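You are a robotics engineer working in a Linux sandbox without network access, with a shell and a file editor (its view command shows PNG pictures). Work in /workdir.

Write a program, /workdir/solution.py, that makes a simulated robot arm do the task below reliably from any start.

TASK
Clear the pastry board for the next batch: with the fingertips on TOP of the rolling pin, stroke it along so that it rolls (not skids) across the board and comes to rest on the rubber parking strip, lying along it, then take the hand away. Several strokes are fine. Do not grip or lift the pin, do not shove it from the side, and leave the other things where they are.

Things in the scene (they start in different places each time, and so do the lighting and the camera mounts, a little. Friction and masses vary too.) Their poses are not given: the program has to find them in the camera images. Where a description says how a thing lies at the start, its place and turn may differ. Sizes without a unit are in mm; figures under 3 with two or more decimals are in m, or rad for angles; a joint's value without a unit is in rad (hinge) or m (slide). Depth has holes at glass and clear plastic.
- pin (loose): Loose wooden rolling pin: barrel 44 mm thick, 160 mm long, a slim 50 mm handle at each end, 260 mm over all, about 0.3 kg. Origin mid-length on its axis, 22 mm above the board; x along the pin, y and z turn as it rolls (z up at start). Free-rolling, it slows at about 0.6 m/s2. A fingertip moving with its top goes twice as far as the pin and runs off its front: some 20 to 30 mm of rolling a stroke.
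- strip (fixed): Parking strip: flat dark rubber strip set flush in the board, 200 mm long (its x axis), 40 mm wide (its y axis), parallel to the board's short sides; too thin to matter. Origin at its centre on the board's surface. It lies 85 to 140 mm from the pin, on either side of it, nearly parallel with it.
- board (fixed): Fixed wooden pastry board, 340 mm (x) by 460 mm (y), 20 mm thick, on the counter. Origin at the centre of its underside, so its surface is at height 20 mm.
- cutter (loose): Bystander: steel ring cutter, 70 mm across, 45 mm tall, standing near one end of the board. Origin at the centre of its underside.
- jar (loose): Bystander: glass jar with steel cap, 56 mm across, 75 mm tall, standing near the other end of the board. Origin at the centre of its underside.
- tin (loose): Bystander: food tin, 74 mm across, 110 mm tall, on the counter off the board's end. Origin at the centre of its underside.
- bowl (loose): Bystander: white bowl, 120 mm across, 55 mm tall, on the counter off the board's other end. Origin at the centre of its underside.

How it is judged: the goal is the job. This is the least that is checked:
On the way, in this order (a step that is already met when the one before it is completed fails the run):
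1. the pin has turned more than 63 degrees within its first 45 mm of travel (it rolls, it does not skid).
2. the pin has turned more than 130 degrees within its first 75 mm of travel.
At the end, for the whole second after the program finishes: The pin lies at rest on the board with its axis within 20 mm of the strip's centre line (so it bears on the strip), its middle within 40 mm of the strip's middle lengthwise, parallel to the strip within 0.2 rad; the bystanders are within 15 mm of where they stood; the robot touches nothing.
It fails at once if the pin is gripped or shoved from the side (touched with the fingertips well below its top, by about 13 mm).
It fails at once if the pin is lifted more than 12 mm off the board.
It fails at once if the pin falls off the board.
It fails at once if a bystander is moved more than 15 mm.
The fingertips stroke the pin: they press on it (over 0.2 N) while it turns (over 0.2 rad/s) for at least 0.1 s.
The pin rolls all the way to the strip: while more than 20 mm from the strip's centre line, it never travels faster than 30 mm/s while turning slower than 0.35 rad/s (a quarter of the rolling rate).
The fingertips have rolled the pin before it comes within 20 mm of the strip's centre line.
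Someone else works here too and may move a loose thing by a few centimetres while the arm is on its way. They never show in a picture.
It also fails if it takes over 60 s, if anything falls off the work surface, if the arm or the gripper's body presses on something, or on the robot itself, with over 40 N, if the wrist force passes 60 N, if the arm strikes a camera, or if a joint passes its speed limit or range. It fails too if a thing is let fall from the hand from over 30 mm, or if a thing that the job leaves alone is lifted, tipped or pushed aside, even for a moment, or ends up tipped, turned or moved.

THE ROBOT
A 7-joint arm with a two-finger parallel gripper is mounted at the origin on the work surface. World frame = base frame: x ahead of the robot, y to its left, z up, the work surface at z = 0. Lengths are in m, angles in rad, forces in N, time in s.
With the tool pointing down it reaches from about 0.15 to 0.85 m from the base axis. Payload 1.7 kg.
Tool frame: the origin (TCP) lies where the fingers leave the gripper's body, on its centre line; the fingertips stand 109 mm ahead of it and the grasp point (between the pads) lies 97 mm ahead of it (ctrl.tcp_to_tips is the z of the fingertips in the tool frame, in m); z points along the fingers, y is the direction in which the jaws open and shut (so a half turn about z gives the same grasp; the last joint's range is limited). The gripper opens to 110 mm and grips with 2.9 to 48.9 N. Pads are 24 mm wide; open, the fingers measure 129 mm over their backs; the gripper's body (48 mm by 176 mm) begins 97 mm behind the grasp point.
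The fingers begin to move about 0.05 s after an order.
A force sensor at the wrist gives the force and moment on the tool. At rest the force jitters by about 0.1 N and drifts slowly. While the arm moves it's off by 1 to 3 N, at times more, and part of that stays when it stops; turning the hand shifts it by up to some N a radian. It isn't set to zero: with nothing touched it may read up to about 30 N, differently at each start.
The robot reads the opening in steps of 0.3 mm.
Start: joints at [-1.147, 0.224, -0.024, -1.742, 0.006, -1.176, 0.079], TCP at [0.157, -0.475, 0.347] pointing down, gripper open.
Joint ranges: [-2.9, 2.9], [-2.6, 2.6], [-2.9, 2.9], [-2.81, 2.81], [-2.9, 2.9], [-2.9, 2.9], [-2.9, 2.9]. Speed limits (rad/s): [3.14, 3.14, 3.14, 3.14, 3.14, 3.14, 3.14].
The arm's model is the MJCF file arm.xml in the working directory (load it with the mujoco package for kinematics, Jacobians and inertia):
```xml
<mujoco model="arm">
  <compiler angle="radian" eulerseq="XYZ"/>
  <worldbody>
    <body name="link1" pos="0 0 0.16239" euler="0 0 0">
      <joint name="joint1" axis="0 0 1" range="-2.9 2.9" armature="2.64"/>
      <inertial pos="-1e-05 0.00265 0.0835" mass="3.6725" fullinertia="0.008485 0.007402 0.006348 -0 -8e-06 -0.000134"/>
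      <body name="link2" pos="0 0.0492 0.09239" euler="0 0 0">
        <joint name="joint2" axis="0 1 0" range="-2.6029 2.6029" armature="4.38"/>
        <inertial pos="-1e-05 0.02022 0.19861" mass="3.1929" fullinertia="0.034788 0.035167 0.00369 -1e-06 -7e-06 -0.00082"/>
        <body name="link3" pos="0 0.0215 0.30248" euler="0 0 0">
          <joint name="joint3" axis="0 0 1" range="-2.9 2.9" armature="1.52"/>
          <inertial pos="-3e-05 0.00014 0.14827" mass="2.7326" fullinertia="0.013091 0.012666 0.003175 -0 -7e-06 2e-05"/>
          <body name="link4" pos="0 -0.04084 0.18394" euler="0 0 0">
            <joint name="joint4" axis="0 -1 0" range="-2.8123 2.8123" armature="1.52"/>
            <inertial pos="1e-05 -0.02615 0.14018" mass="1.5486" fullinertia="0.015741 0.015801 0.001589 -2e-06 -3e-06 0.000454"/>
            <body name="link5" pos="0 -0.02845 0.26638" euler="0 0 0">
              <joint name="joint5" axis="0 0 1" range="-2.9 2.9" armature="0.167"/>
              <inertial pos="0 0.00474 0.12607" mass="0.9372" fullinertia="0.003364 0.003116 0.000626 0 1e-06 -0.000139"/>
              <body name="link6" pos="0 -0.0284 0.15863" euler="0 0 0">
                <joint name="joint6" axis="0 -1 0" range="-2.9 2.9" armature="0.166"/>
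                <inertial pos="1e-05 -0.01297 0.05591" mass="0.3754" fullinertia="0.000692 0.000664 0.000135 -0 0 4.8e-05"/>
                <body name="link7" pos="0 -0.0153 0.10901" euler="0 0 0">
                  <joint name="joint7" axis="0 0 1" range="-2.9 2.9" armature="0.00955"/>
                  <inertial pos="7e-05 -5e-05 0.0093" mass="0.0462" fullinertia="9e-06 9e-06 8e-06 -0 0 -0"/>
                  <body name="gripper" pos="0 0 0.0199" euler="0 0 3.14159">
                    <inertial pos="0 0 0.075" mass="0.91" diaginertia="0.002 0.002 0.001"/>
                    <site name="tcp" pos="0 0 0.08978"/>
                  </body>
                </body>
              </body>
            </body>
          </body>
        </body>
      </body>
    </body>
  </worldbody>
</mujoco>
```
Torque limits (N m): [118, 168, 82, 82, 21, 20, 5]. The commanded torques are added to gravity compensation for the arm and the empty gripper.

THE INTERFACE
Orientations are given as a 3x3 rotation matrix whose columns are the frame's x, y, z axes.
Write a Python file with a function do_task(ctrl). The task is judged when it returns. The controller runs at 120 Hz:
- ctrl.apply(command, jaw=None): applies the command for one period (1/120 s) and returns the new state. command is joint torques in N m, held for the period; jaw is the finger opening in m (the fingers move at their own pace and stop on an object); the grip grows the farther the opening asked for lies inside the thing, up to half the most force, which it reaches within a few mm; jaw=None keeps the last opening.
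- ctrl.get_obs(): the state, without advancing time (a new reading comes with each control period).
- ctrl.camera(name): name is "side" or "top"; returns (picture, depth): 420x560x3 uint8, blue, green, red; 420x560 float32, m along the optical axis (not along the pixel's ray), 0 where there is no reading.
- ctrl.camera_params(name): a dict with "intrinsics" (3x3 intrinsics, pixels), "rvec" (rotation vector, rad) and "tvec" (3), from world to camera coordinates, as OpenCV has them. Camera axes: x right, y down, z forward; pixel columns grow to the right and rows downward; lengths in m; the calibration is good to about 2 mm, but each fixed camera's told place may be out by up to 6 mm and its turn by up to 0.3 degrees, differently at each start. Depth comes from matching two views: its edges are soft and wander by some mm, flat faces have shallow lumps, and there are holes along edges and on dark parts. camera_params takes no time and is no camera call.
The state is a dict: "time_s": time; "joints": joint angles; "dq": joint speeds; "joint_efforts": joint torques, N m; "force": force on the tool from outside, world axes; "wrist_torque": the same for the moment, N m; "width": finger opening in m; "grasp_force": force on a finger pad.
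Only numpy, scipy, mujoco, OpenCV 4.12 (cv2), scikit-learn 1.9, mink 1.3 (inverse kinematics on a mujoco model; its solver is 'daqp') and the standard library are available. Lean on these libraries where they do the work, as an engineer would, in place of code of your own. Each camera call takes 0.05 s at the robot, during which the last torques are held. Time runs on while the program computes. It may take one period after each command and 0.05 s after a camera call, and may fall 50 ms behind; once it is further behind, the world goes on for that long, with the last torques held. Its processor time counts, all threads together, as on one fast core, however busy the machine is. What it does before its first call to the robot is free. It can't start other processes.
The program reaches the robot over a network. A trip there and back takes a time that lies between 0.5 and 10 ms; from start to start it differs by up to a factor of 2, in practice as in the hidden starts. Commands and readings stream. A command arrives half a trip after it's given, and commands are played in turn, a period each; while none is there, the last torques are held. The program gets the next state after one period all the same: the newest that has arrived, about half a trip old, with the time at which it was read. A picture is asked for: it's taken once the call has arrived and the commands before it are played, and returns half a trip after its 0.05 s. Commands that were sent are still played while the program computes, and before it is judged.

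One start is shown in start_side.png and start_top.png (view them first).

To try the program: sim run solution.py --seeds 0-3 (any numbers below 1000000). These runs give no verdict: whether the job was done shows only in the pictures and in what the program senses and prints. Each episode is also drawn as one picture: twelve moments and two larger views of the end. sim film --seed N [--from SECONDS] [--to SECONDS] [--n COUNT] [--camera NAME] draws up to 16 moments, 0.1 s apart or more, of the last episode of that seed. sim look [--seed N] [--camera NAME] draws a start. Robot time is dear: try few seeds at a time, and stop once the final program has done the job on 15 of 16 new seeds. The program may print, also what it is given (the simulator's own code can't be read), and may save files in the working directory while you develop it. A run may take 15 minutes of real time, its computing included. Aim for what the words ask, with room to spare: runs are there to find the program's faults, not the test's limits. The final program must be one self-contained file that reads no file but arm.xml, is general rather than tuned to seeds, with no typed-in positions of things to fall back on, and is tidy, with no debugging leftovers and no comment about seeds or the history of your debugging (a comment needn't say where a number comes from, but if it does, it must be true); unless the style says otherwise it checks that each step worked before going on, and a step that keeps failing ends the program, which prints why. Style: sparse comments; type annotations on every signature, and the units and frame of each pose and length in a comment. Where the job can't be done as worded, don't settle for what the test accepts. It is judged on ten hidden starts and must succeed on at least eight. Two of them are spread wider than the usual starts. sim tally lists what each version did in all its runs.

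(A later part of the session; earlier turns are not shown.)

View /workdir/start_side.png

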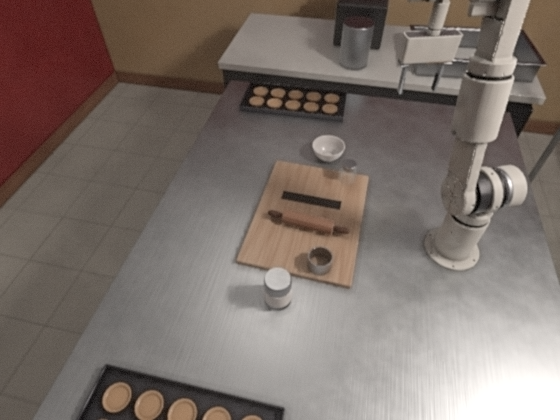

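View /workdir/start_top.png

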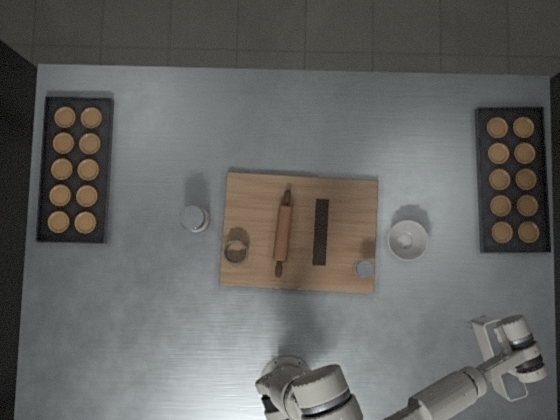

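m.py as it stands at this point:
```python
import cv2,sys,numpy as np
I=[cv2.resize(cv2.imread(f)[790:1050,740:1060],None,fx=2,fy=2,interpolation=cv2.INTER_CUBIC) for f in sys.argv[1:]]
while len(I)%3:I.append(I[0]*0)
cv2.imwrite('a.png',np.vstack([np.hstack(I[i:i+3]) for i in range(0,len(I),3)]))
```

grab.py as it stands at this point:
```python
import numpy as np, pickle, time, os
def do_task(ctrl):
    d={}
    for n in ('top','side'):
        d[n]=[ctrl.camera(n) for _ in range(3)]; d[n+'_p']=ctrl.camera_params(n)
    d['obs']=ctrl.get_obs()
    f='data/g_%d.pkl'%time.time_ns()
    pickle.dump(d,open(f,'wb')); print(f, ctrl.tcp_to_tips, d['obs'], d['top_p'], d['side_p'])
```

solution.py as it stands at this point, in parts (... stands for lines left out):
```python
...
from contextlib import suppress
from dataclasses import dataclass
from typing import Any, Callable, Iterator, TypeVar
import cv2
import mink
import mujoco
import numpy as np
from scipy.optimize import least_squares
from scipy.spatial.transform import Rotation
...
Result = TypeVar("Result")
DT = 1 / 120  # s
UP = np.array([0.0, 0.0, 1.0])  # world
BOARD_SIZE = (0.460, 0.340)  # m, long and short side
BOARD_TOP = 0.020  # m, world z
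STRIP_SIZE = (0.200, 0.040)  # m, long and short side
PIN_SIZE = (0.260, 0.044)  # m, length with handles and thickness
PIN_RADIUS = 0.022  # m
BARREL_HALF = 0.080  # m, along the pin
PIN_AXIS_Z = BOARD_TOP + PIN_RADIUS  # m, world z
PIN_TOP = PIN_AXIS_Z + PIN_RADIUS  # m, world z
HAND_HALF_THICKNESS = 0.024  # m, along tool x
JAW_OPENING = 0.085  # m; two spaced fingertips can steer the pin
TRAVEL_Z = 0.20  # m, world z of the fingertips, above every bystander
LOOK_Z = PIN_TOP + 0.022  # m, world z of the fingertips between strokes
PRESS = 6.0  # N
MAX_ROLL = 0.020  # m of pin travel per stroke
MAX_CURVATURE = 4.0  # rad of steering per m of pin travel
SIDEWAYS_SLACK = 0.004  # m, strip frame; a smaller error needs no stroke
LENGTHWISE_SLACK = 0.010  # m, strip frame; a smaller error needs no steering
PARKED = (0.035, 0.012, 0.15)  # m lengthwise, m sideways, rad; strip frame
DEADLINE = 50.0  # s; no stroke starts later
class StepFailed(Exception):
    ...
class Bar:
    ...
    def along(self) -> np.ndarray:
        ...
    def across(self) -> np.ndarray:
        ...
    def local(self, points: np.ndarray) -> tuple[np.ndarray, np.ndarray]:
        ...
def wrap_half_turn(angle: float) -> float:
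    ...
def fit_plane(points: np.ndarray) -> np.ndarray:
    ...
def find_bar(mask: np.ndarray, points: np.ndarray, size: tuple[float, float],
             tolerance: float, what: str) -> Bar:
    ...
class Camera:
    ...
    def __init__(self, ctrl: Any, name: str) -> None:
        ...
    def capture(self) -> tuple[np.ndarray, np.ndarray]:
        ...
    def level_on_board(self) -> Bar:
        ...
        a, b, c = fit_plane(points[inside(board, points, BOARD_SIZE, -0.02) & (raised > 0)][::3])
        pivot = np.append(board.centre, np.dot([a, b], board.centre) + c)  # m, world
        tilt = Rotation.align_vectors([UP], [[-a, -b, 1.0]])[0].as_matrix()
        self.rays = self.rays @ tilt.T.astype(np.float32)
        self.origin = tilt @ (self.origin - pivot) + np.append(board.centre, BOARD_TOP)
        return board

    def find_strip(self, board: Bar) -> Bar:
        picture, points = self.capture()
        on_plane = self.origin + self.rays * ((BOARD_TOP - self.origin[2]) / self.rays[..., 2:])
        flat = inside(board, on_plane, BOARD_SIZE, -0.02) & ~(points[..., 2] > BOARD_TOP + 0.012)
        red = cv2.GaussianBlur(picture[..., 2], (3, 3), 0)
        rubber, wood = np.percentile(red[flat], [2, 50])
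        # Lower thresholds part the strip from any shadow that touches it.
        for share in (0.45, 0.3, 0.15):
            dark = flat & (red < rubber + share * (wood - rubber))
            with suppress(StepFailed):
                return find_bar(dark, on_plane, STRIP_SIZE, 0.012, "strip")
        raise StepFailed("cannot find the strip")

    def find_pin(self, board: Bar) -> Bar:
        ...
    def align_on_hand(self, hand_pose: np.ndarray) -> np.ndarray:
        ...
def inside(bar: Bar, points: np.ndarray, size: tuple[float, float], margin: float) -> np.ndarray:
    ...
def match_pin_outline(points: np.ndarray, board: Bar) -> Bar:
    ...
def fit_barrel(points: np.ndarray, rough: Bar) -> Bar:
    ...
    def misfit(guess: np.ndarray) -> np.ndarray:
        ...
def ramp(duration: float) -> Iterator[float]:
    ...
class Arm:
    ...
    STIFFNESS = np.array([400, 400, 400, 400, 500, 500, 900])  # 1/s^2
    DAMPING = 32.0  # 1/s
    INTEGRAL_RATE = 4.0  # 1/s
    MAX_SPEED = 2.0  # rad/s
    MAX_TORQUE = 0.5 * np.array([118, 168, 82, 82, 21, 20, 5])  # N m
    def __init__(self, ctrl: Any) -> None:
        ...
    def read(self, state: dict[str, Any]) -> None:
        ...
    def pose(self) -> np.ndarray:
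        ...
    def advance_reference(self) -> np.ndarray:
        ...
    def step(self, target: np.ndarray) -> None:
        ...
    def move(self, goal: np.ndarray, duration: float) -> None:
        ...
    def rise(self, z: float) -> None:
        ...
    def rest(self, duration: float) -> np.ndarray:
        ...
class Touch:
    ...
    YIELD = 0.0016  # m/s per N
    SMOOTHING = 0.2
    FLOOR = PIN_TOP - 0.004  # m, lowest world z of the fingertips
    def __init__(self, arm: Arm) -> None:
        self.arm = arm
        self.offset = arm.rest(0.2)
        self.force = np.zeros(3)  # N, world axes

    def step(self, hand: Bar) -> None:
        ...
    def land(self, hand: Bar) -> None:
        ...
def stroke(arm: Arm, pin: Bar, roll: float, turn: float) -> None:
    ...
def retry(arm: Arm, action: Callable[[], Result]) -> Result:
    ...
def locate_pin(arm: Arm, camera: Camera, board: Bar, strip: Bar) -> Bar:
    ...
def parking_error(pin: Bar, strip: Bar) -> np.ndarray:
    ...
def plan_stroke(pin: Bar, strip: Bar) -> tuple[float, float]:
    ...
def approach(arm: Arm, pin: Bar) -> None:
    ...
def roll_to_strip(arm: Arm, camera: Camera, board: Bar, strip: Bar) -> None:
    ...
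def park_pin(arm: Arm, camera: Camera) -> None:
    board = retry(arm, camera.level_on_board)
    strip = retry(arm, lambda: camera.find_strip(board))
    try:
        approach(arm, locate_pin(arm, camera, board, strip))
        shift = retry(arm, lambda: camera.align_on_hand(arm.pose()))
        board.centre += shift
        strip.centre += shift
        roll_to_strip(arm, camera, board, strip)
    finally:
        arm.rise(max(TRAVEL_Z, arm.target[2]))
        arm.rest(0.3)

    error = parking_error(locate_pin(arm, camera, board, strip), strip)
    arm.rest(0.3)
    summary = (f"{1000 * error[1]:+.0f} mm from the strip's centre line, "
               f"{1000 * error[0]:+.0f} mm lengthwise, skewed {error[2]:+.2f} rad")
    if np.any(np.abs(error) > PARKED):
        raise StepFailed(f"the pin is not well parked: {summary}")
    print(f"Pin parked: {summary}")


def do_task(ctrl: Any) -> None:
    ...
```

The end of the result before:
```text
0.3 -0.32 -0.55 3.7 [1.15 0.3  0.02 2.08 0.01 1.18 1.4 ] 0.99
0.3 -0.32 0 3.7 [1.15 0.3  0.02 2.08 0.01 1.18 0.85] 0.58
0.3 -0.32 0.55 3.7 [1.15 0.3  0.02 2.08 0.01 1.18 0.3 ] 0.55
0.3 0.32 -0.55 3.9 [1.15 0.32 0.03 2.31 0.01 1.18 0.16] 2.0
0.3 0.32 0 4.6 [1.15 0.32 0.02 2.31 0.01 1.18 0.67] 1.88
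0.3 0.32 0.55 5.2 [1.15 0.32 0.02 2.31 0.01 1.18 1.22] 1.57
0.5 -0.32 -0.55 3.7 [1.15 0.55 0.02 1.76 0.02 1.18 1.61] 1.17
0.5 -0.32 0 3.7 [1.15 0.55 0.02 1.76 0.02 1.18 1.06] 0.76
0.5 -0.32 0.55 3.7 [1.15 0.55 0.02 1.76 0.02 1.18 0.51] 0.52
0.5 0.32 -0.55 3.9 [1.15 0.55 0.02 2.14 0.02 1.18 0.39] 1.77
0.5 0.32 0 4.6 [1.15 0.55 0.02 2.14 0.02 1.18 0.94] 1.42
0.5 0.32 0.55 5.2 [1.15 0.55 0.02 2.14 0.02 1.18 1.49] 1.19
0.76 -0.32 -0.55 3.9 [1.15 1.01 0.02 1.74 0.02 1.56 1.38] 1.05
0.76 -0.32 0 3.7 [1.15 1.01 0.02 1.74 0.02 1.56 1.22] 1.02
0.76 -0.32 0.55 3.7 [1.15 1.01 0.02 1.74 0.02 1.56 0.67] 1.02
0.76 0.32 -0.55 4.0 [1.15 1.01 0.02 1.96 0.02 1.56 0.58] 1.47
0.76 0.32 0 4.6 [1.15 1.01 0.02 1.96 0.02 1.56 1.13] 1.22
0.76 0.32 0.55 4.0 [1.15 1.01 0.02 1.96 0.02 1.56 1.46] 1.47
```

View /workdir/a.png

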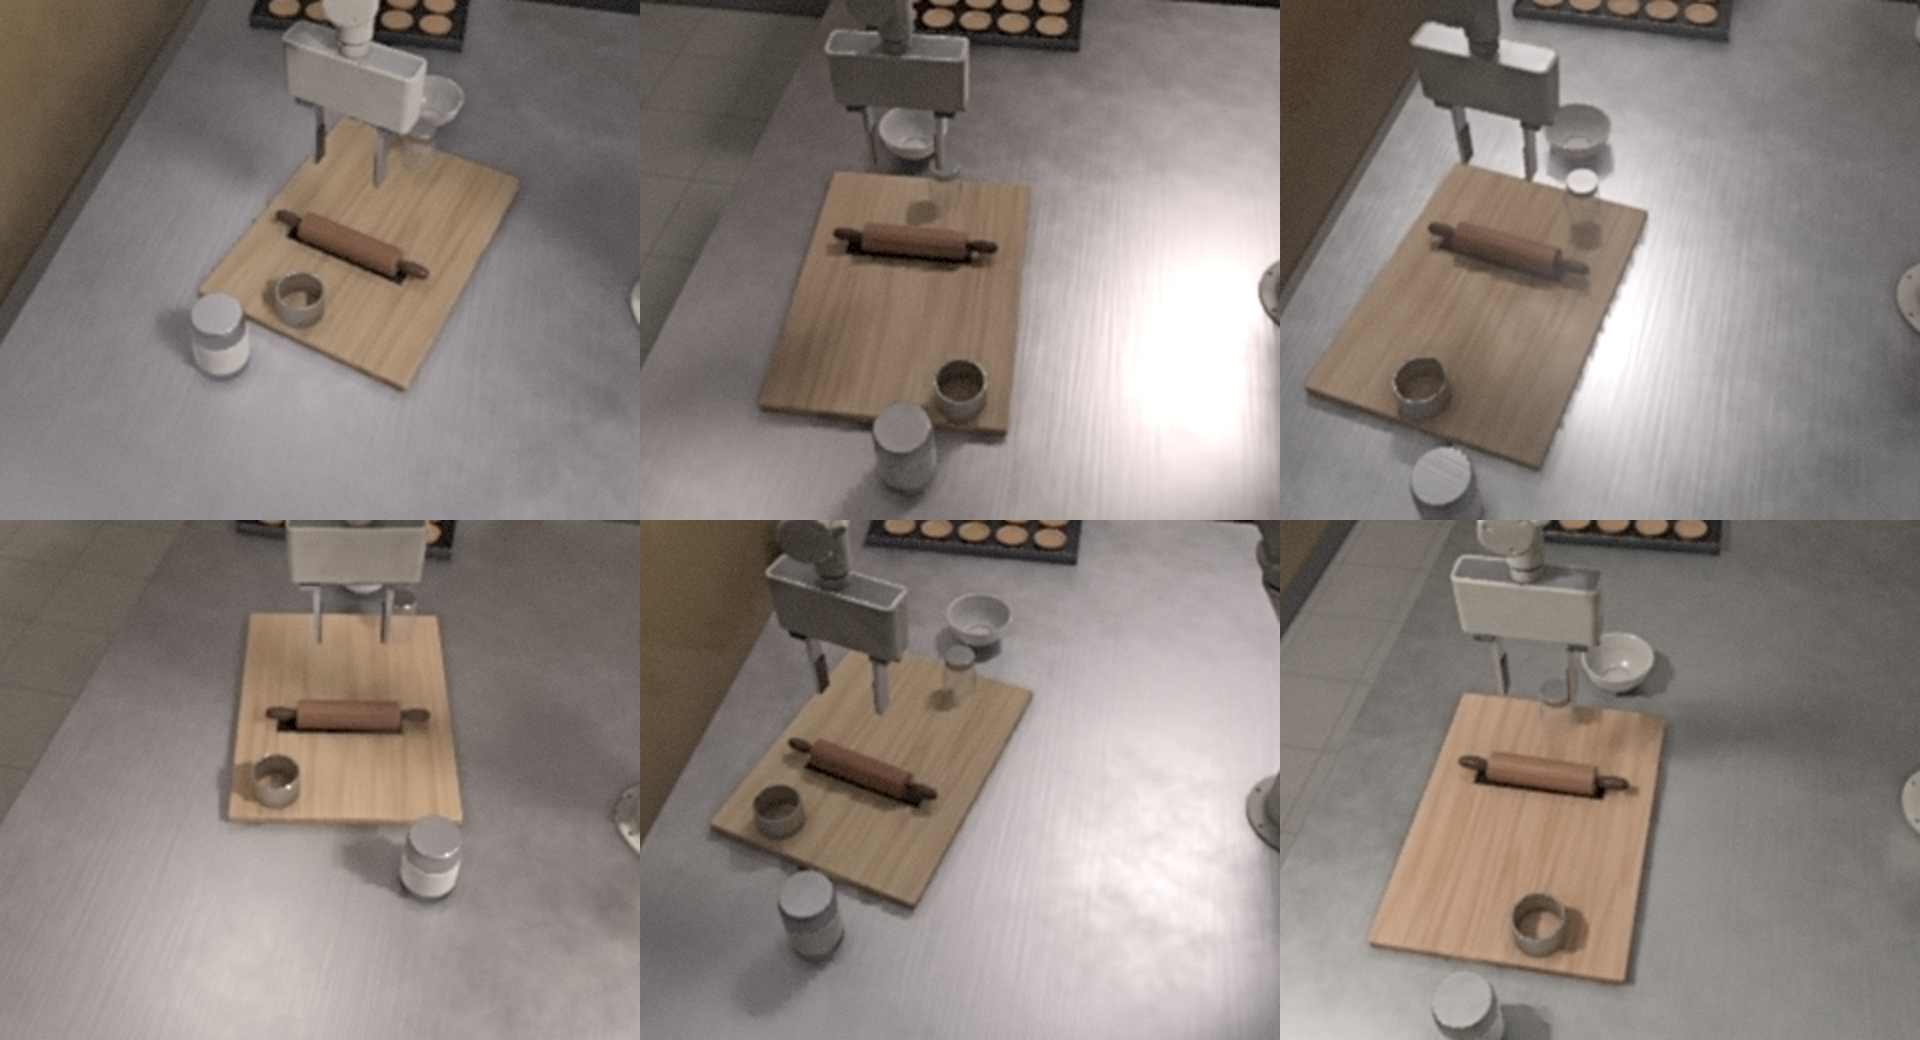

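```bash
cd /workdir; sim run solution.py --seeds 106-115 | tee out.txt; python m.py $(grep -o '/workdir/pics/.*png' out.txt); sim tally
```

View /workdir/a.png

```text
seed 106: ran (28.65 s)
  peaks (forces smoothed over 0.04 s; joint_speed as a share of its limit): {'wrist_N': 10.97, 'joint_speed': 0.41}
  printed:
    Pin parked: -0 mm from the strip's centre line, -9 mm lengthwise, skewed +0.00 rad
seed 107: ran (25.28 s)
  peaks (forces smoothed over 0.04 s; joint_speed as a share of its limit): {'wrist_N': 9.29, 'joint_speed': 0.37}
  printed:
    Pin parked: +1 mm from the strip's centre line, +8 mm lengthwise, skewed +0.02 rad
seed 108: ran (28.6 s)
  peaks (forces smoothed over 0.04 s; joint_speed as a share of its limit): {'wrist_N': 10.55, 'joint_speed': 0.28}
  printed:
    Pin parked: +0 mm from the strip's centre line, -2 mm lengthwise, skewed +0.00 rad
seed 109: ran (25.93 s)
  peaks (forces smoothed over 0.04 s; joint_speed as a share of its limit): {'wrist_N': 9.04, 'joint_speed': 0.28}
  printed:
    Pin parked: +1 mm from the strip's centre line, +2 mm lengthwise, skewed -0.00 rad
seed 110: ran (28.69 s)
  peaks (forces smoothed over 0.04 s; joint_speed as a share of its limit): {'wrist_N': 10.3, 'joint_speed': 0.31}
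  printed:
    Pin parked: +0 mm from the strip's centre line, -2 mm lengthwise, skewed -0.00 rad
seed 111: ran (10.49 s)
  peaks (forces smoothed over 0.04 s; joint_speed as a share of its limit): {'wrist_N': 9.8, 'joint_speed': 0.35}
  printed:
    Pin parked: -0 mm from the strip's centre line, -3 mm lengthwise, skewed -0.00 rad
seed 112: ran (29.02 s)
  peaks (forces smoothed over 0.04 s; joint_speed as a share of its limit): {'wrist_N': 9.34, 'joint_speed': 0.27}
  printed:
    Pin parked: +0 mm from the strip's centre line, +6 mm lengthwise, skewed +0.01 rad
seed 113: ran (29.55 s)
  peaks (forces smoothed over 0.04 s; joint_speed as a share of its limit): {'wrist_N': 11.21, 'joint_speed': 0.29}
  printed:
    Pin parked: -1 mm from the strip's centre line, +8 mm lengthwise, skewed +0.00 rad
seed 114: ran (31.27 s)
  peaks (forces smoothed over 0.04 s; joint_speed as a share of its limit): {'wrist_N': 10.14, 'joint_speed': 0.35}
  printed:
    Pin parked: +1 mm from the strip's centre line, +7 mm lengthwise, skewed -0.02 rad
seed 115: ran (28.53 s)
  peaks (forces smoothed over 0.04 s; joint_speed as a share of its limit): {'wrist_N': 8.94, 'joint_speed': 0.37}
  printed:
    Pin parked: -2 mm from the strip's centre line, -4 mm lengthwise, skewed +0.02 rad
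seed 106 drawn, picture: /workdir/pics/film_36_106.png
seed 107 drawn, picture: /workdir/pics/film_36_107.png
seed 108 drawn, picture: /workdir/pics/film_36_108.png
seed 109 drawn, picture: /workdir/pics/film_36_109.png
seed 110 drawn, picture: /workdir/pics/film_36_110.png
seed 111 drawn, picture: /workdir/pics/film_36_111.png
seed 112 drawn, picture: /workdir/pics/film_36_112.png
seed 113 drawn, picture: /workdir/pics/film_36_113.png
seed 114 drawn, picture: /workdir/pics/film_36_114.png
seed 115 drawn, picture: /workdir/pics/film_36_115.png
10 run
version 1, grab.py: 8 runs, on seeds 0-7; peak wrist force 0 N, highest fall 0 mm, largest shift of a thing to be left alone 0 mm
version 2, dev.py: 2 runs, on seeds 0-1; peak wrist force 3 N, highest fall 0 mm, largest shift of a thing to be left alone 0 mm
version 3, dev.py: 2 runs, on seeds 0-1; peak wrist force 5 N, highest fall 0 mm, largest shift of a thing to be left alone 0 mm
version 4, dev.py: 2 runs, on seeds 0-1; peak wrist force 10 N, highest fall 0 mm, largest shift of a thing to be left alone 0 mm
version 5, dev.py: 2 runs, on seeds 2-3; peak wrist force 0 N, highest fall 0 mm, largest shift of a thing to be left alone 0 mm
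version 6, dev.py: 2 runs, on seeds 2-3; peak wrist force 10 N, highest fall 0 mm, largest shift of a thing to be left alone 0 mm
version 7, dev.py: 2 runs, on seeds 5-6; peak wrist force 14 N, highest fall 0 mm, largest shift of a thing to be left alone 0 mm
version 8, solution.py as it stands: 16 runs, on seeds 100-115; peak wrist force 11 N, highest fall 0 mm, largest shift of a thing to be left alone 0 mm
```

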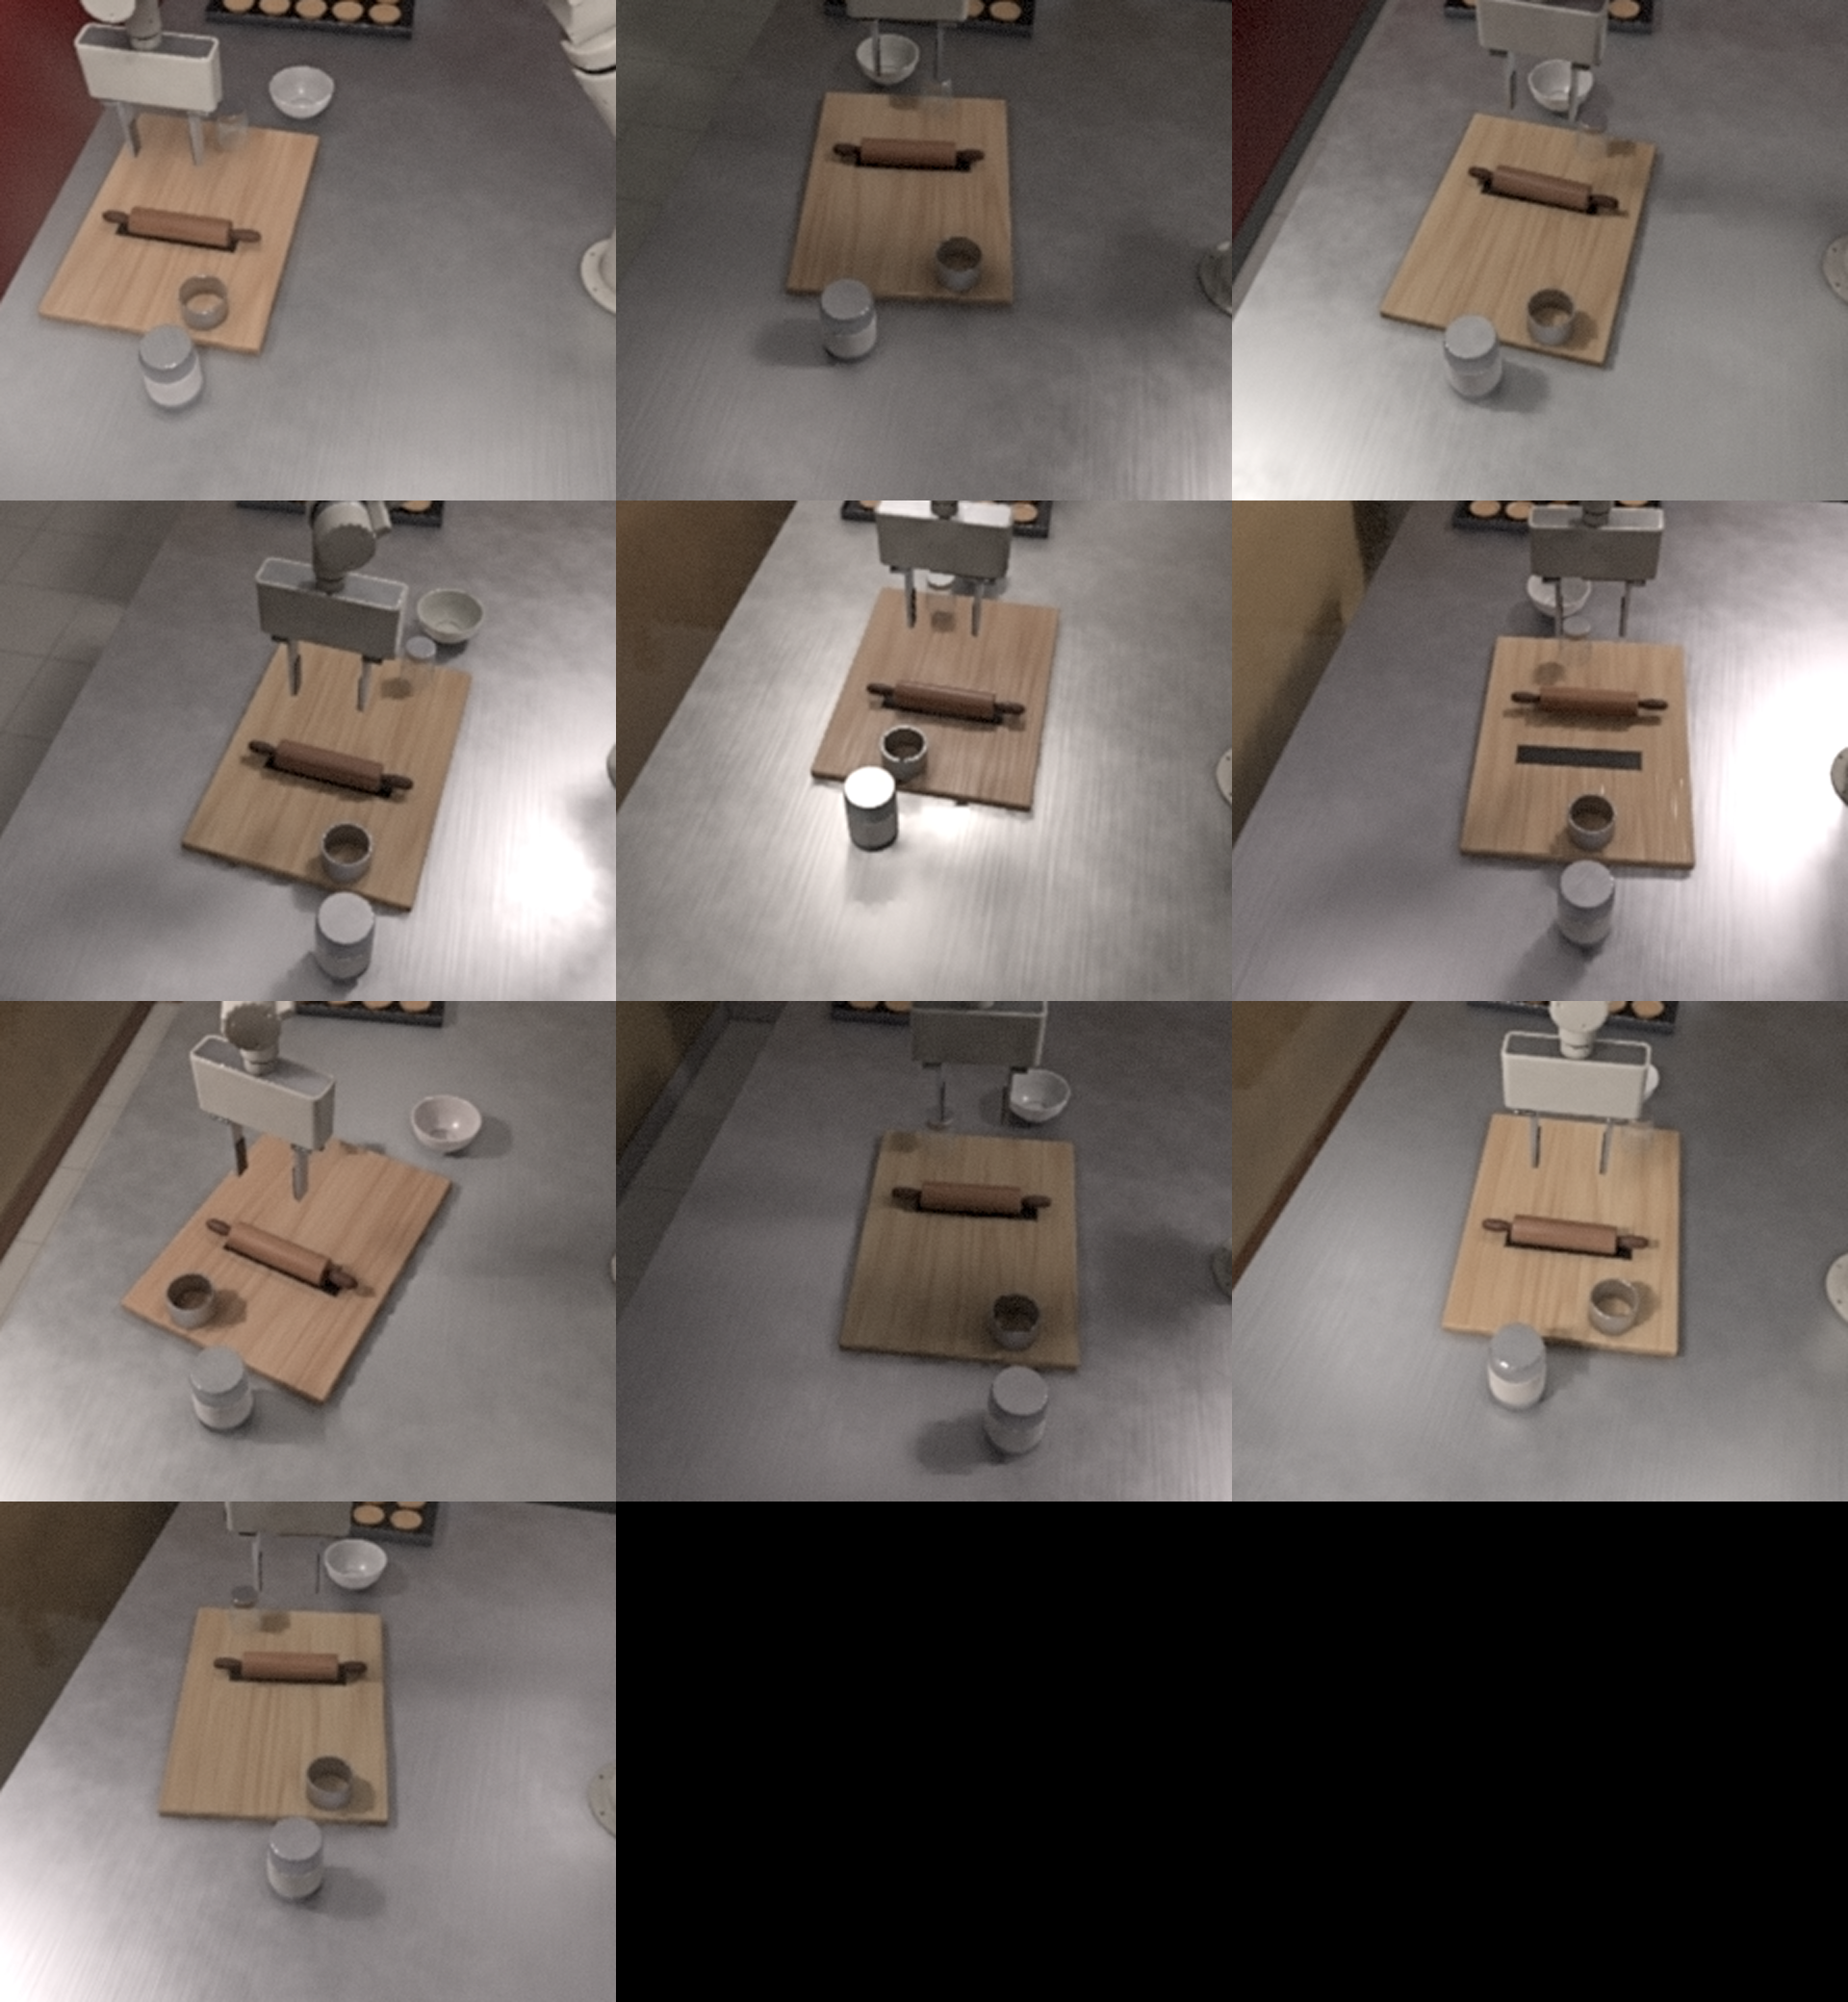

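```bash
cd /workdir; sim run grab.py --seeds 111 | head -1; cat > t2.py <<'E'
import pickle,glob,numpy as np,solution as S,inspect
class C:
    def __init__(s,d): s.d=d;s.i=0
    def camera_params(s,n): return s.d[n+'_p']
    def camera(s,n): s.i+=1; return s.d[n][s.i%3]
np.set_printoptions(precision=1,suppress=True)
import cv2
fb=S.find_bar
def spy(m,P,size,tol,what):
    if what=='strip':
        n,l,st,_=cv2.connectedComponentsWithStats(m.astype('u1'))
        print('    ',[(np.sort(r[1])*1e3,int(p.local(np.array(r[0]))[1]*1e3)) for r in [cv2.minAreaRect(P[l==i][:,:2].astype('f4')) for i in range(1,n) if st[i,4]>200]])
    return fb(m,P,size,tol,what)
S.find_bar=spy
for f in sorted(glob.glob('data/g_*')):
    cam=S.Camera(C(pickle.load(open(f,'rb'))),'side');b=cam.level_on_board();p=cam.find_pin(b)
    for _ in range(3 if f==sorted(glob.glob('data/g_*'))[-1] else 1):
        s=cam.find_strip(*(b,p)[:len(inspect.signature(cam.find_strip).parameters)]);print(np.array(s.local(p.centre))*1e3)
E
python t2.py
```

```text
seed 111: ran (1.61 s)
     [(array([ 34.8, 195.7]), 116)]
[  8.7 116. ]
     [(array([ 34.9, 196.3]), -123)]
[-12.5 123.7]
     [(array([ 35.4, 194.5]), -122)]
[ -2.  122.5]
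     [(array([ 34.7, 195.1]), 111)]
[  2.5 111. ]
     [(array([ 35.3, 196.4]), 121)]
[-12.6 121.9]
     [(array([ 38.3, 198.6]), 108), (array([ 33.9, 241.1]), -13)]
[  0.7 108.4]
     [(array([ 35.3, 195.6]), -96)]
[  2.1 -96.6]
     [(array([ 35.5, 195.8]), -124)]
[  -2.8 -124.4]
     [(array([ 38.5, 212.3]), 10), (array([ 36.7, 193.6]), 111)]
[ -10.9 -112.2]
     [(array([ 31.6, 195.3]), 14), (array([ 36.7, 193.5]), 111)]
[ -11.5 -112.3]
     [(array([ 34.9, 212.2]), 10), (array([ 36.5, 193.5]), 111)]
[ -11.5 -112.2]
```

```bash
cd /workdir; python - <<'E'
s=open('solution.py').read()
def R(a,b):
    global s
    assert a in s,a
    s=s.replace(a,b)
R('''    def find_strip(self, board: Bar) -> Bar:
''','''    def find_strip(self, board: Bar, pin: Bar) -> Bar:
        """The strip-sized dark patch that lies clear of the pin, whose shadow looks alike."""
''')
R('''        red = cv2.Gauss''','''        flat &= ~inside(pin, on_plane, PIN_SIZE, 0.025)
        red = cv2.Gauss''')
R('STRIP_SIZE, 0.012, "strip"','STRIP_SIZE, 0.016, "strip"')
R("camera.find_strip(board))","camera.find_strip(board, camera.find_pin(board)))")
R("self.offset = arm.rest(0.2)","self.offset = arm.rest(0.2)  # N, world axes")
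open('solution.py','w').write(s)
E
python t2.py && sim run solution.py --seeds 111 | tee out0.txt && sim run solution.py --seeds 200-207 | tee out.txt | grep -v drawn; python m.py $(cat out0.txt out.txt | grep -o '/workdir/pics/.*png')
```

View /workdir/a.png

```text
     [(array([ 34.8, 195.7]), 116)]
[  8.7 116. ]
     [(array([ 34.9, 196.3]), -123)]
[-12.5 123.7]
     [(array([ 35.4, 194.5]), -122)]
[ -2.  122.5]
     [(array([ 34.7, 195.1]), 111)]
[  2.5 111. ]
     [(array([ 35.3, 196.4]), 121)]
[-12.6 121.9]
     [(array([ 38.3, 198.6]), 108)]
[  0.7 108.4]
     [(array([ 35.9, 195.6]), -96)]
[  1.5 -96.1]
     [(array([ 35.7, 195.8]), -124)]
[  -3.  -124.3]
     [(array([ 36.7, 193.6]), 111)]
[ -10.9 -112.2]
     [(array([ 36.5, 193.5]), 111)]
[ -11.5 -112.2]
     [(array([ 36.5, 193.5]), 111)]
[ -11.5 -112.2]
seed 111: ran (28.07 s)
  peaks (forces smoothed over 0.04 s; joint_speed as a share of its limit): {'wrist_N': 10.58, 'joint_speed': 0.35}
  printed:
    Pin parked: -0 mm from the strip's centre line, -8 mm lengthwise, skewed +0.01 rad
seed 111 drawn, picture: /workdir/pics/film_38_111.png
1 run
seed 200: ran (29.68 s)
  peaks (forces smoothed over 0.04 s; joint_speed as a share of its limit): {'wrist_N': 13.2, 'joint_speed': 0.31}
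  printed:
    Pin parked: +1 mm from the strip's centre line, -8 mm lengthwise, skewed +0.02 rad
seed 201: ran (25.22 s)
  peaks (forces smoothed over 0.04 s; joint_speed as a share of its limit): {'wrist_N': 10.72, 'joint_speed': 0.35}
  printed:
    Pin parked: +2 mm from the strip's centre line, +2 mm lengthwise, skewed +0.04 rad
seed 202: ran (25.68 s)
  peaks (forces smoothed over 0.04 s; joint_speed as a share of its limit): {'wrist_N': 9.44, 'joint_speed': 0.36}
  printed:
    Pin parked: +0 mm from the strip's centre line, +1 mm lengthwise, skewed -0.01 rad
seed 203: ran (29.5 s)
  peaks (forces smoothed over 0.04 s; joint_speed as a share of its limit): {'wrist_N': 14.16, 'joint_speed': 0.29}
  printed:
    Pin parked: +0 mm from the strip's centre line, +10 mm lengthwise, skewed +0.02 rad
seed 204: ran (26.21 s)
  peaks (forces smoothed over 0.04 s; joint_speed as a share of its limit): {'wrist_N': 9.84, 'joint_speed': 0.28}
  printed:
    Pin parked: +1 mm from the strip's centre line, +13 mm lengthwise, skewed +0.05 rad
seed 205: ran (25.79 s)
  peaks (forces smoothed over 0.04 s; joint_speed as a share of its limit): {'wrist_N': 10.8, 'joint_speed': 0.25}
  printed:
    Pin parked: +0 mm from the strip's centre line, -1 mm lengthwise, skewed +0.02 rad
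seed 206: ran (25.98 s)
  peaks (forces smoothed over 0.04 s; joint_speed as a share of its limit): {'wrist_N': 11.06, 'joint_speed': 0.29}
  printed:
    Pin parked: -1 mm from the strip's centre line, +4 mm lengthwise, skewed +0.02 rad
seed 207: ran (26.02 s)
  peaks (forces smoothed over 0.04 s; joint_speed as a share of its limit): {'wrist_N': 10.94, 'joint_speed': 0.33}
  printed:
    Pin parked: -0 mm from the strip's centre line, +4 mm lengthwise, skewed +0.00 rad
8 run
```

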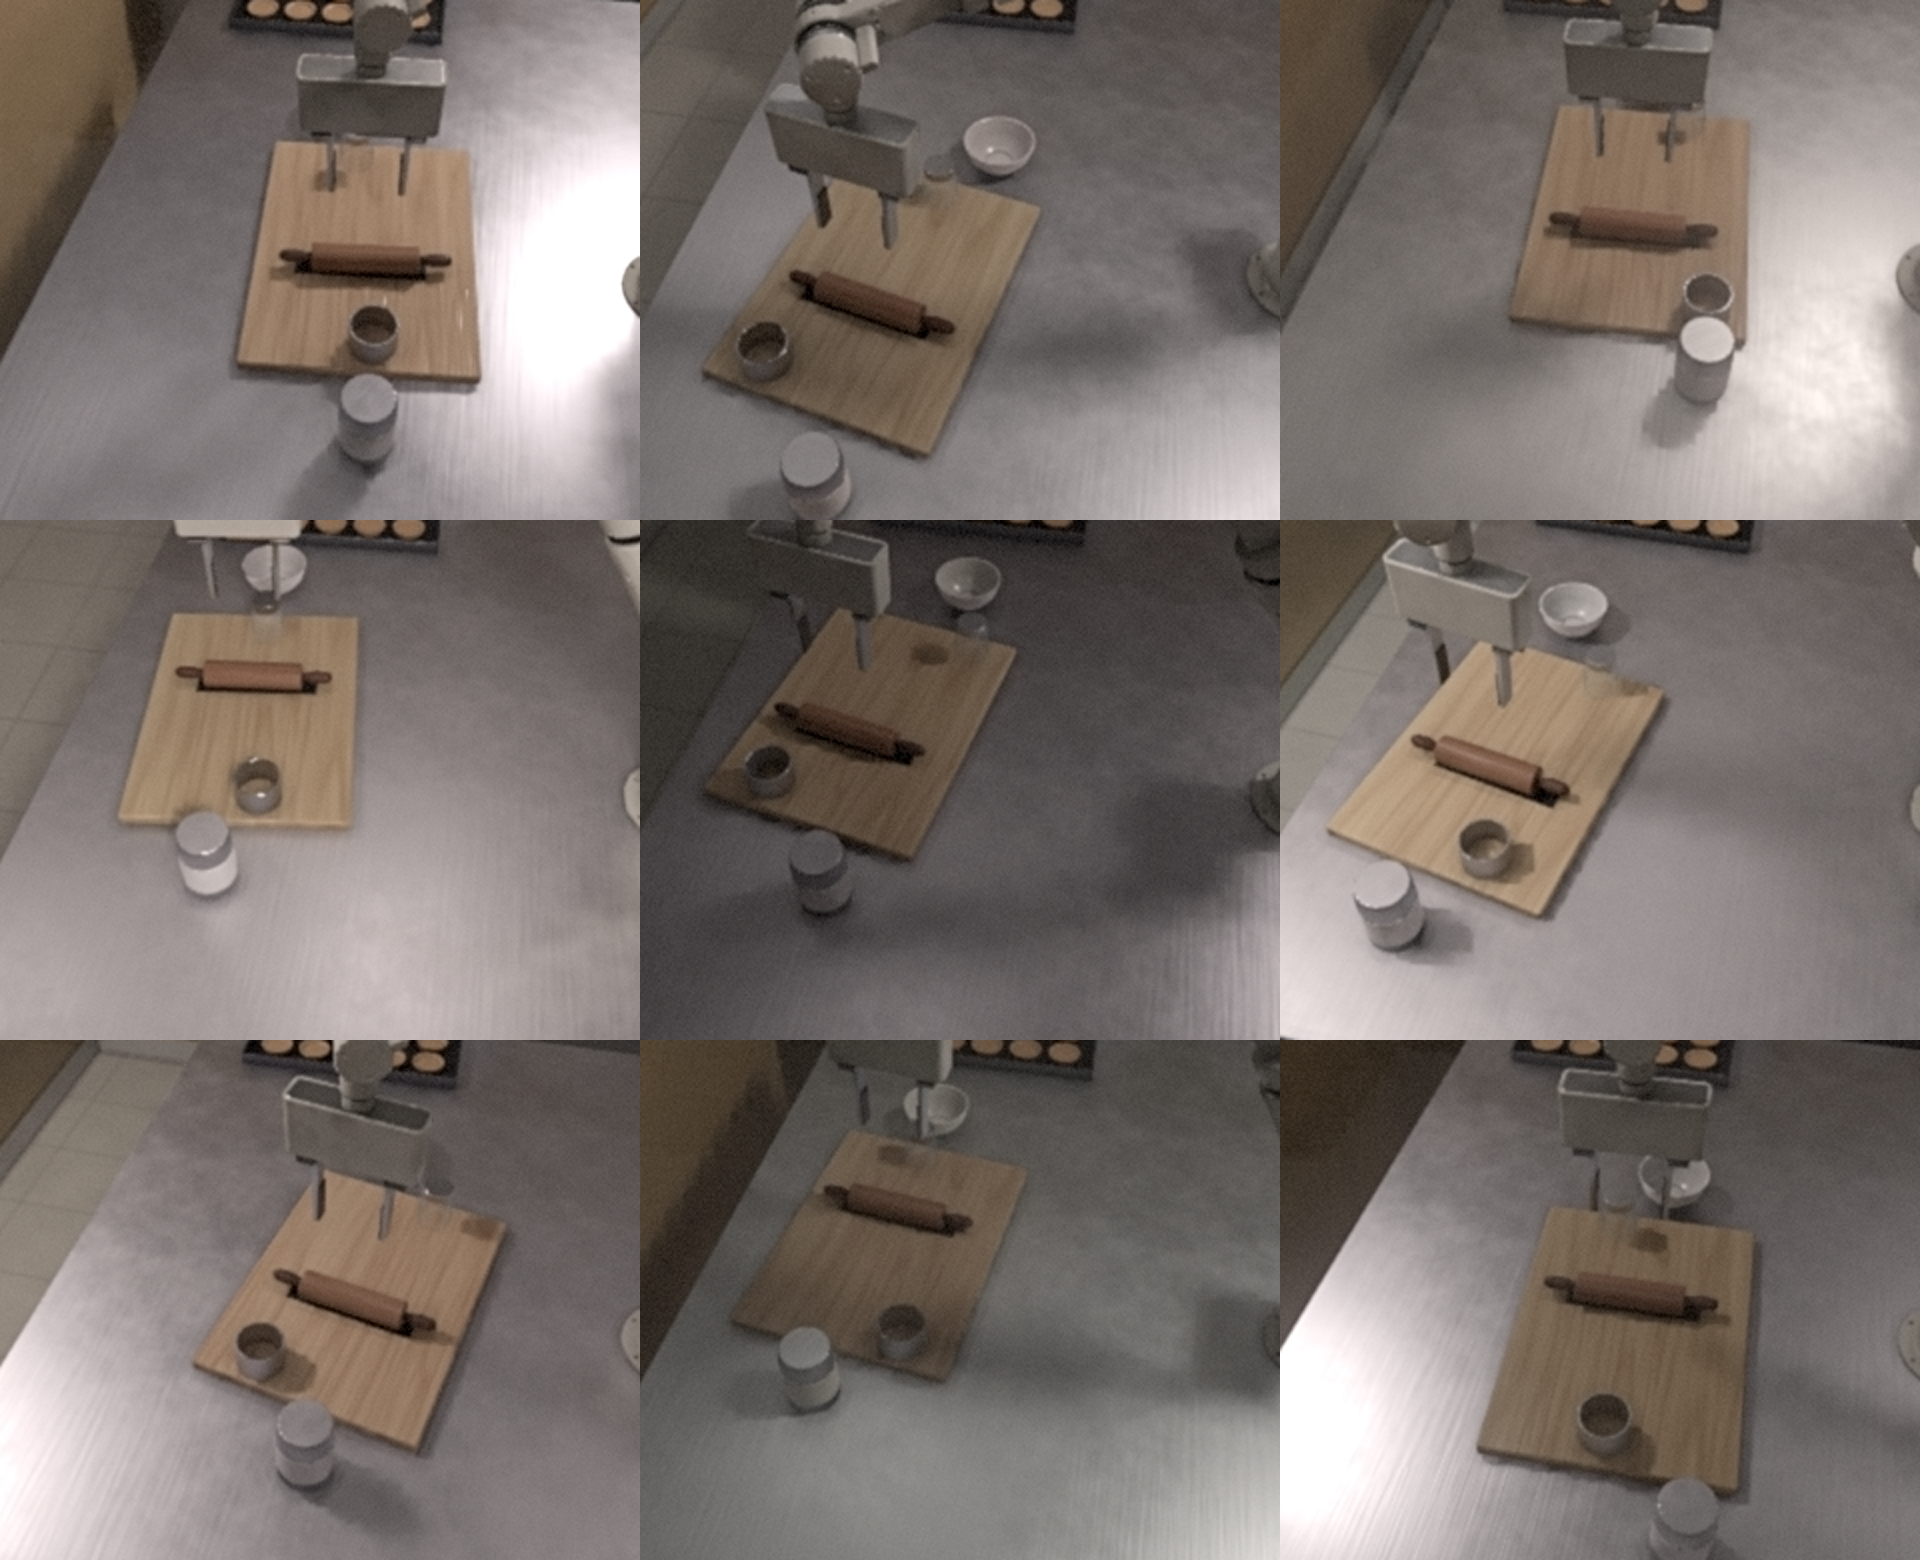

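```bash
cd /workdir; sim run solution.py --seeds 208-215 | tee out.txt | grep -v drawn; python m.py $(grep -o '/workdir/pics/.*png' out.txt); sim tally | tail -3
```

View /workdir/a.png

```text
seed 208: ran (33.02 s)
  peaks (forces smoothed over 0.04 s; joint_speed as a share of its limit): {'wrist_N': 11.29, 'joint_speed': 0.33}
  printed:
    Pin parked: -1 mm from the strip's centre line, +11 mm lengthwise, skewed +0.00 rad
seed 209: ran (32.28 s)
  peaks (forces smoothed over 0.04 s; joint_speed as a share of its limit): {'wrist_N': 10.22, 'joint_speed': 0.31}
  printed:
    Pin parked: +0 mm from the strip's centre line, -2 mm lengthwise, skewed +0.01 rad
seed 210: ran (28.75 s)
  peaks (forces smoothed over 0.04 s; joint_speed as a share of its limit): {'wrist_N': 10.61, 'joint_speed': 0.42}
  printed:
    Pin parked: +0 mm from the strip's centre line, -12 mm lengthwise, skewed +0.00 rad
seed 211: ran (29.86 s)
  peaks (forces smoothed over 0.04 s; joint_speed as a share of its limit): {'wrist_N': 10.7, 'joint_speed': 0.27}
  printed:
    Pin parked: +1 mm from the strip's centre line, -4 mm lengthwise, skewed -0.01 rad
seed 212: ran (28.29 s)
  peaks (forces smoothed over 0.04 s; joint_speed as a share of its limit): {'wrist_N': 8.92, 'joint_speed': 0.36}
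  printed:
    Pin parked: -2 mm from the strip's centre line, +2 mm lengthwise, skewed +0.03 rad
seed 213: ran (32.04 s)
  peaks (forces smoothed over 0.04 s; joint_speed as a share of its limit): {'wrist_N': 8.68, 'joint_speed': 0.41}
  printed:
    Pin parked: -1 mm from the strip's centre line, -2 mm lengthwise, skewed -0.00 rad
seed 214: ran (28.99 s)
  peaks (forces smoothed over 0.04 s; joint_speed as a share of its limit): {'wrist_N': 12.28, 'joint_speed': 0.45}
  printed:
    Pin parked: -1 mm from the strip's centre line, +7 mm lengthwise, skewed -0.00 rad
seed 215: ran (28.62 s)
  peaks (forces smoothed over 0.04 s; joint_speed as a share of its limit): {'wrist_N': 11.4, 'joint_speed': 0.34}
  printed:
    Pin parked: +0 mm from the strip's centre line, +1 mm lengthwise, skewed -0.01 rad
8 run
version 7, dev.py: 2 runs, on seeds 5-6; peak wrist force 14 N, highest fall 0 mm, largest shift of a thing to be left alone 0 mm
version 8, solution.py: 16 runs, on seeds 100-115; peak wrist force 11 N, highest fall 0 mm, largest shift of a thing to be left alone 0 mm
version 9, solution.py as it stands: 17 runs, on seeds 111,200-215; peak wrist force 14 N, highest fall 0 mm, largest shift of a thing to be left alone 0 mm
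```

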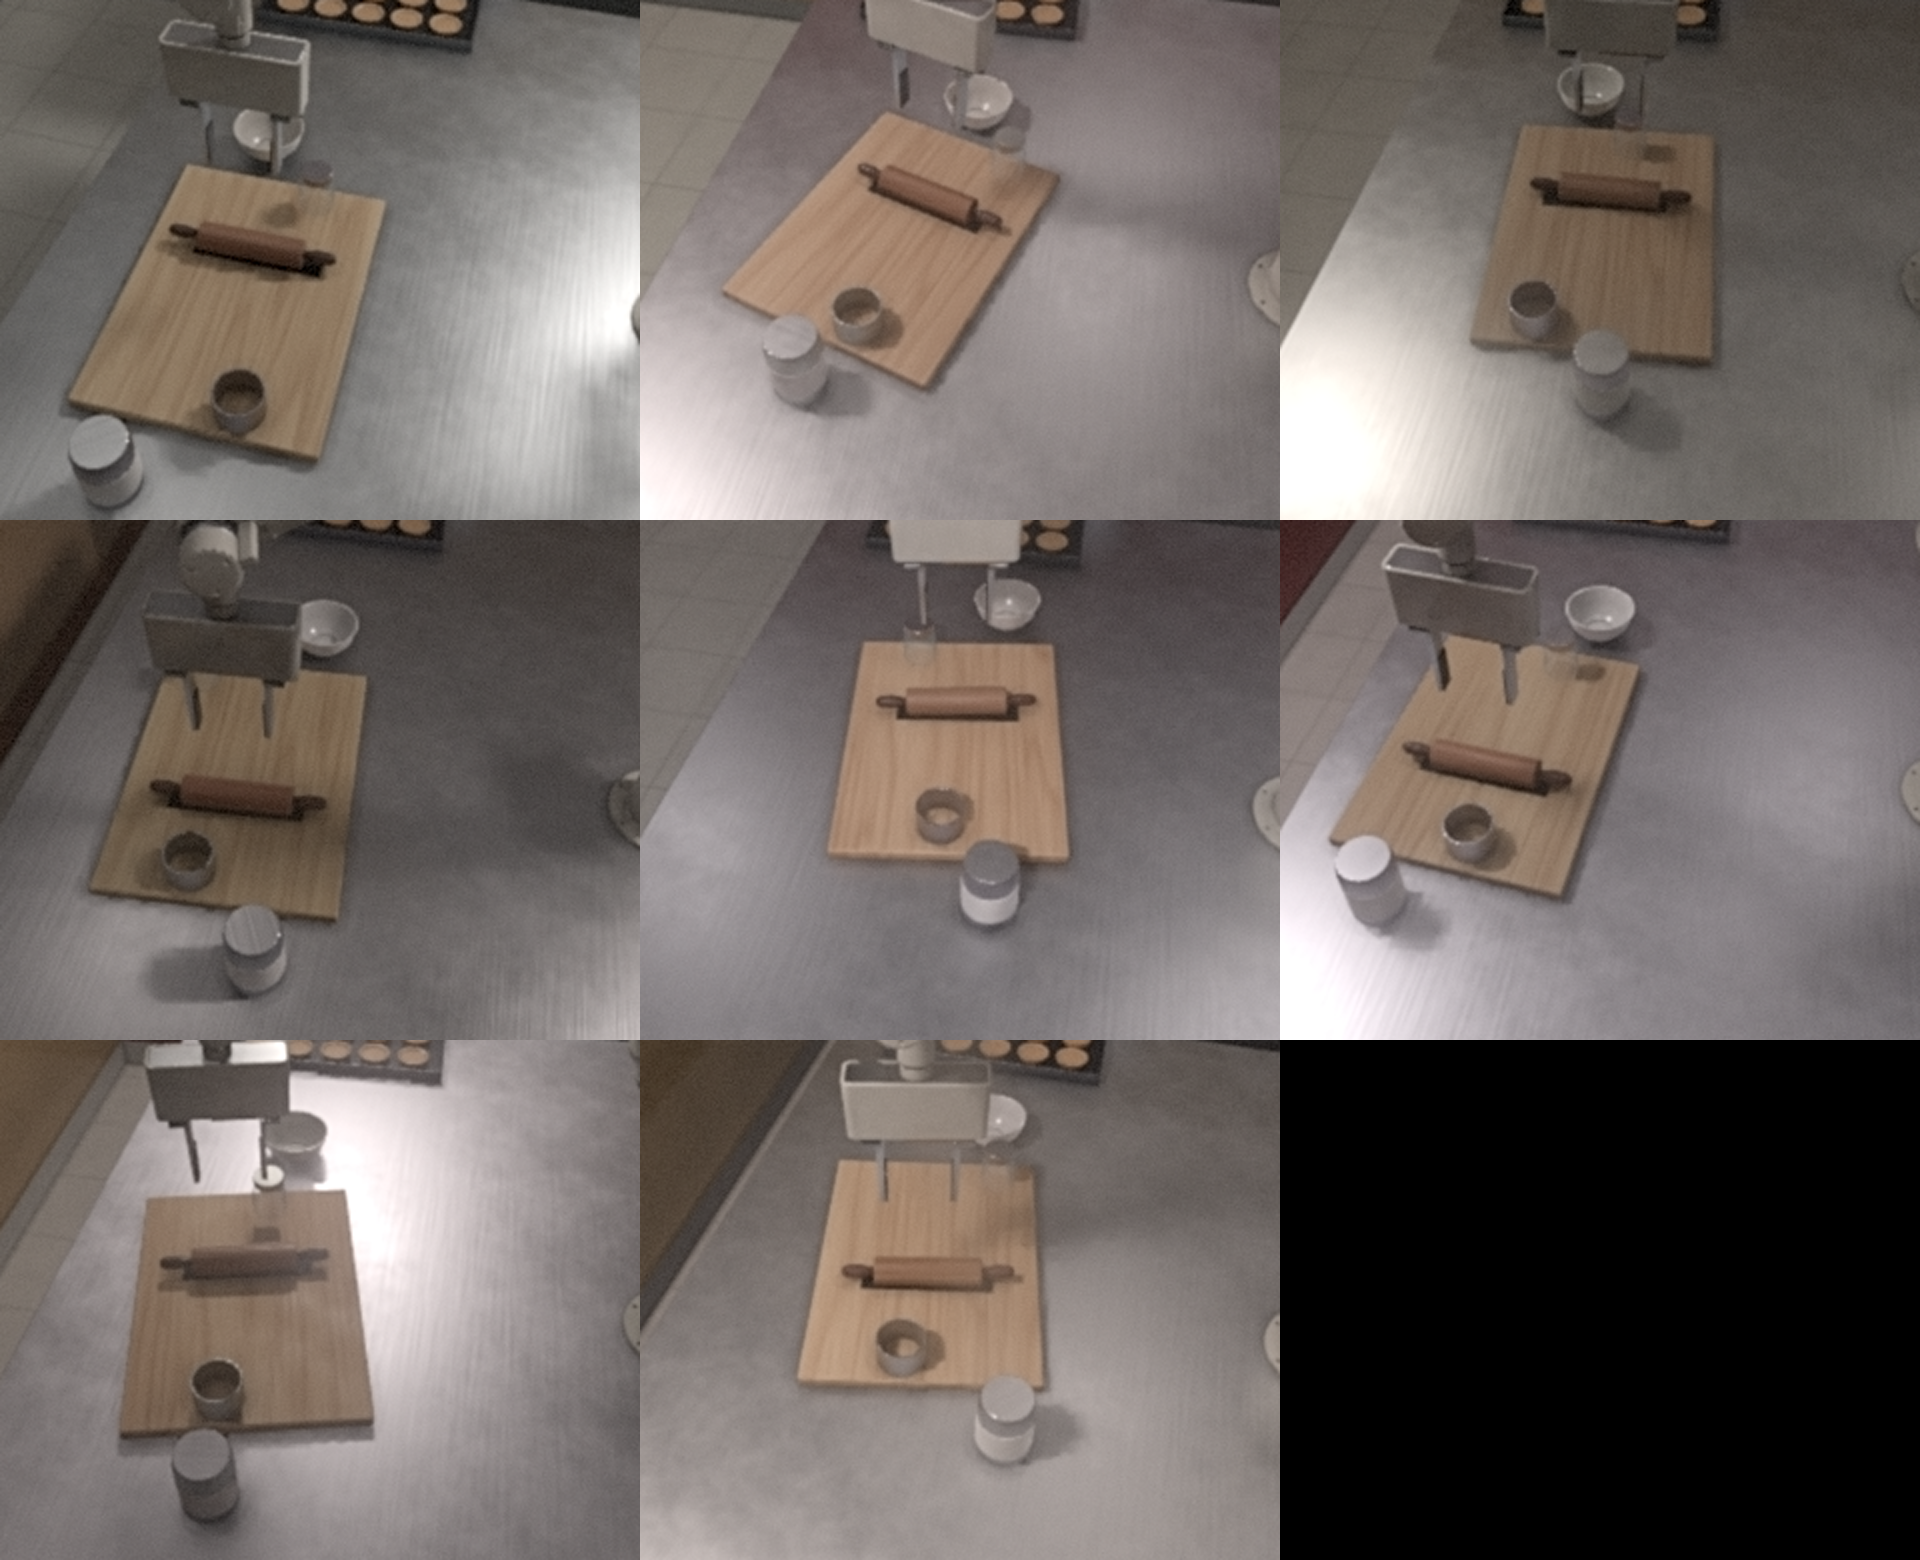

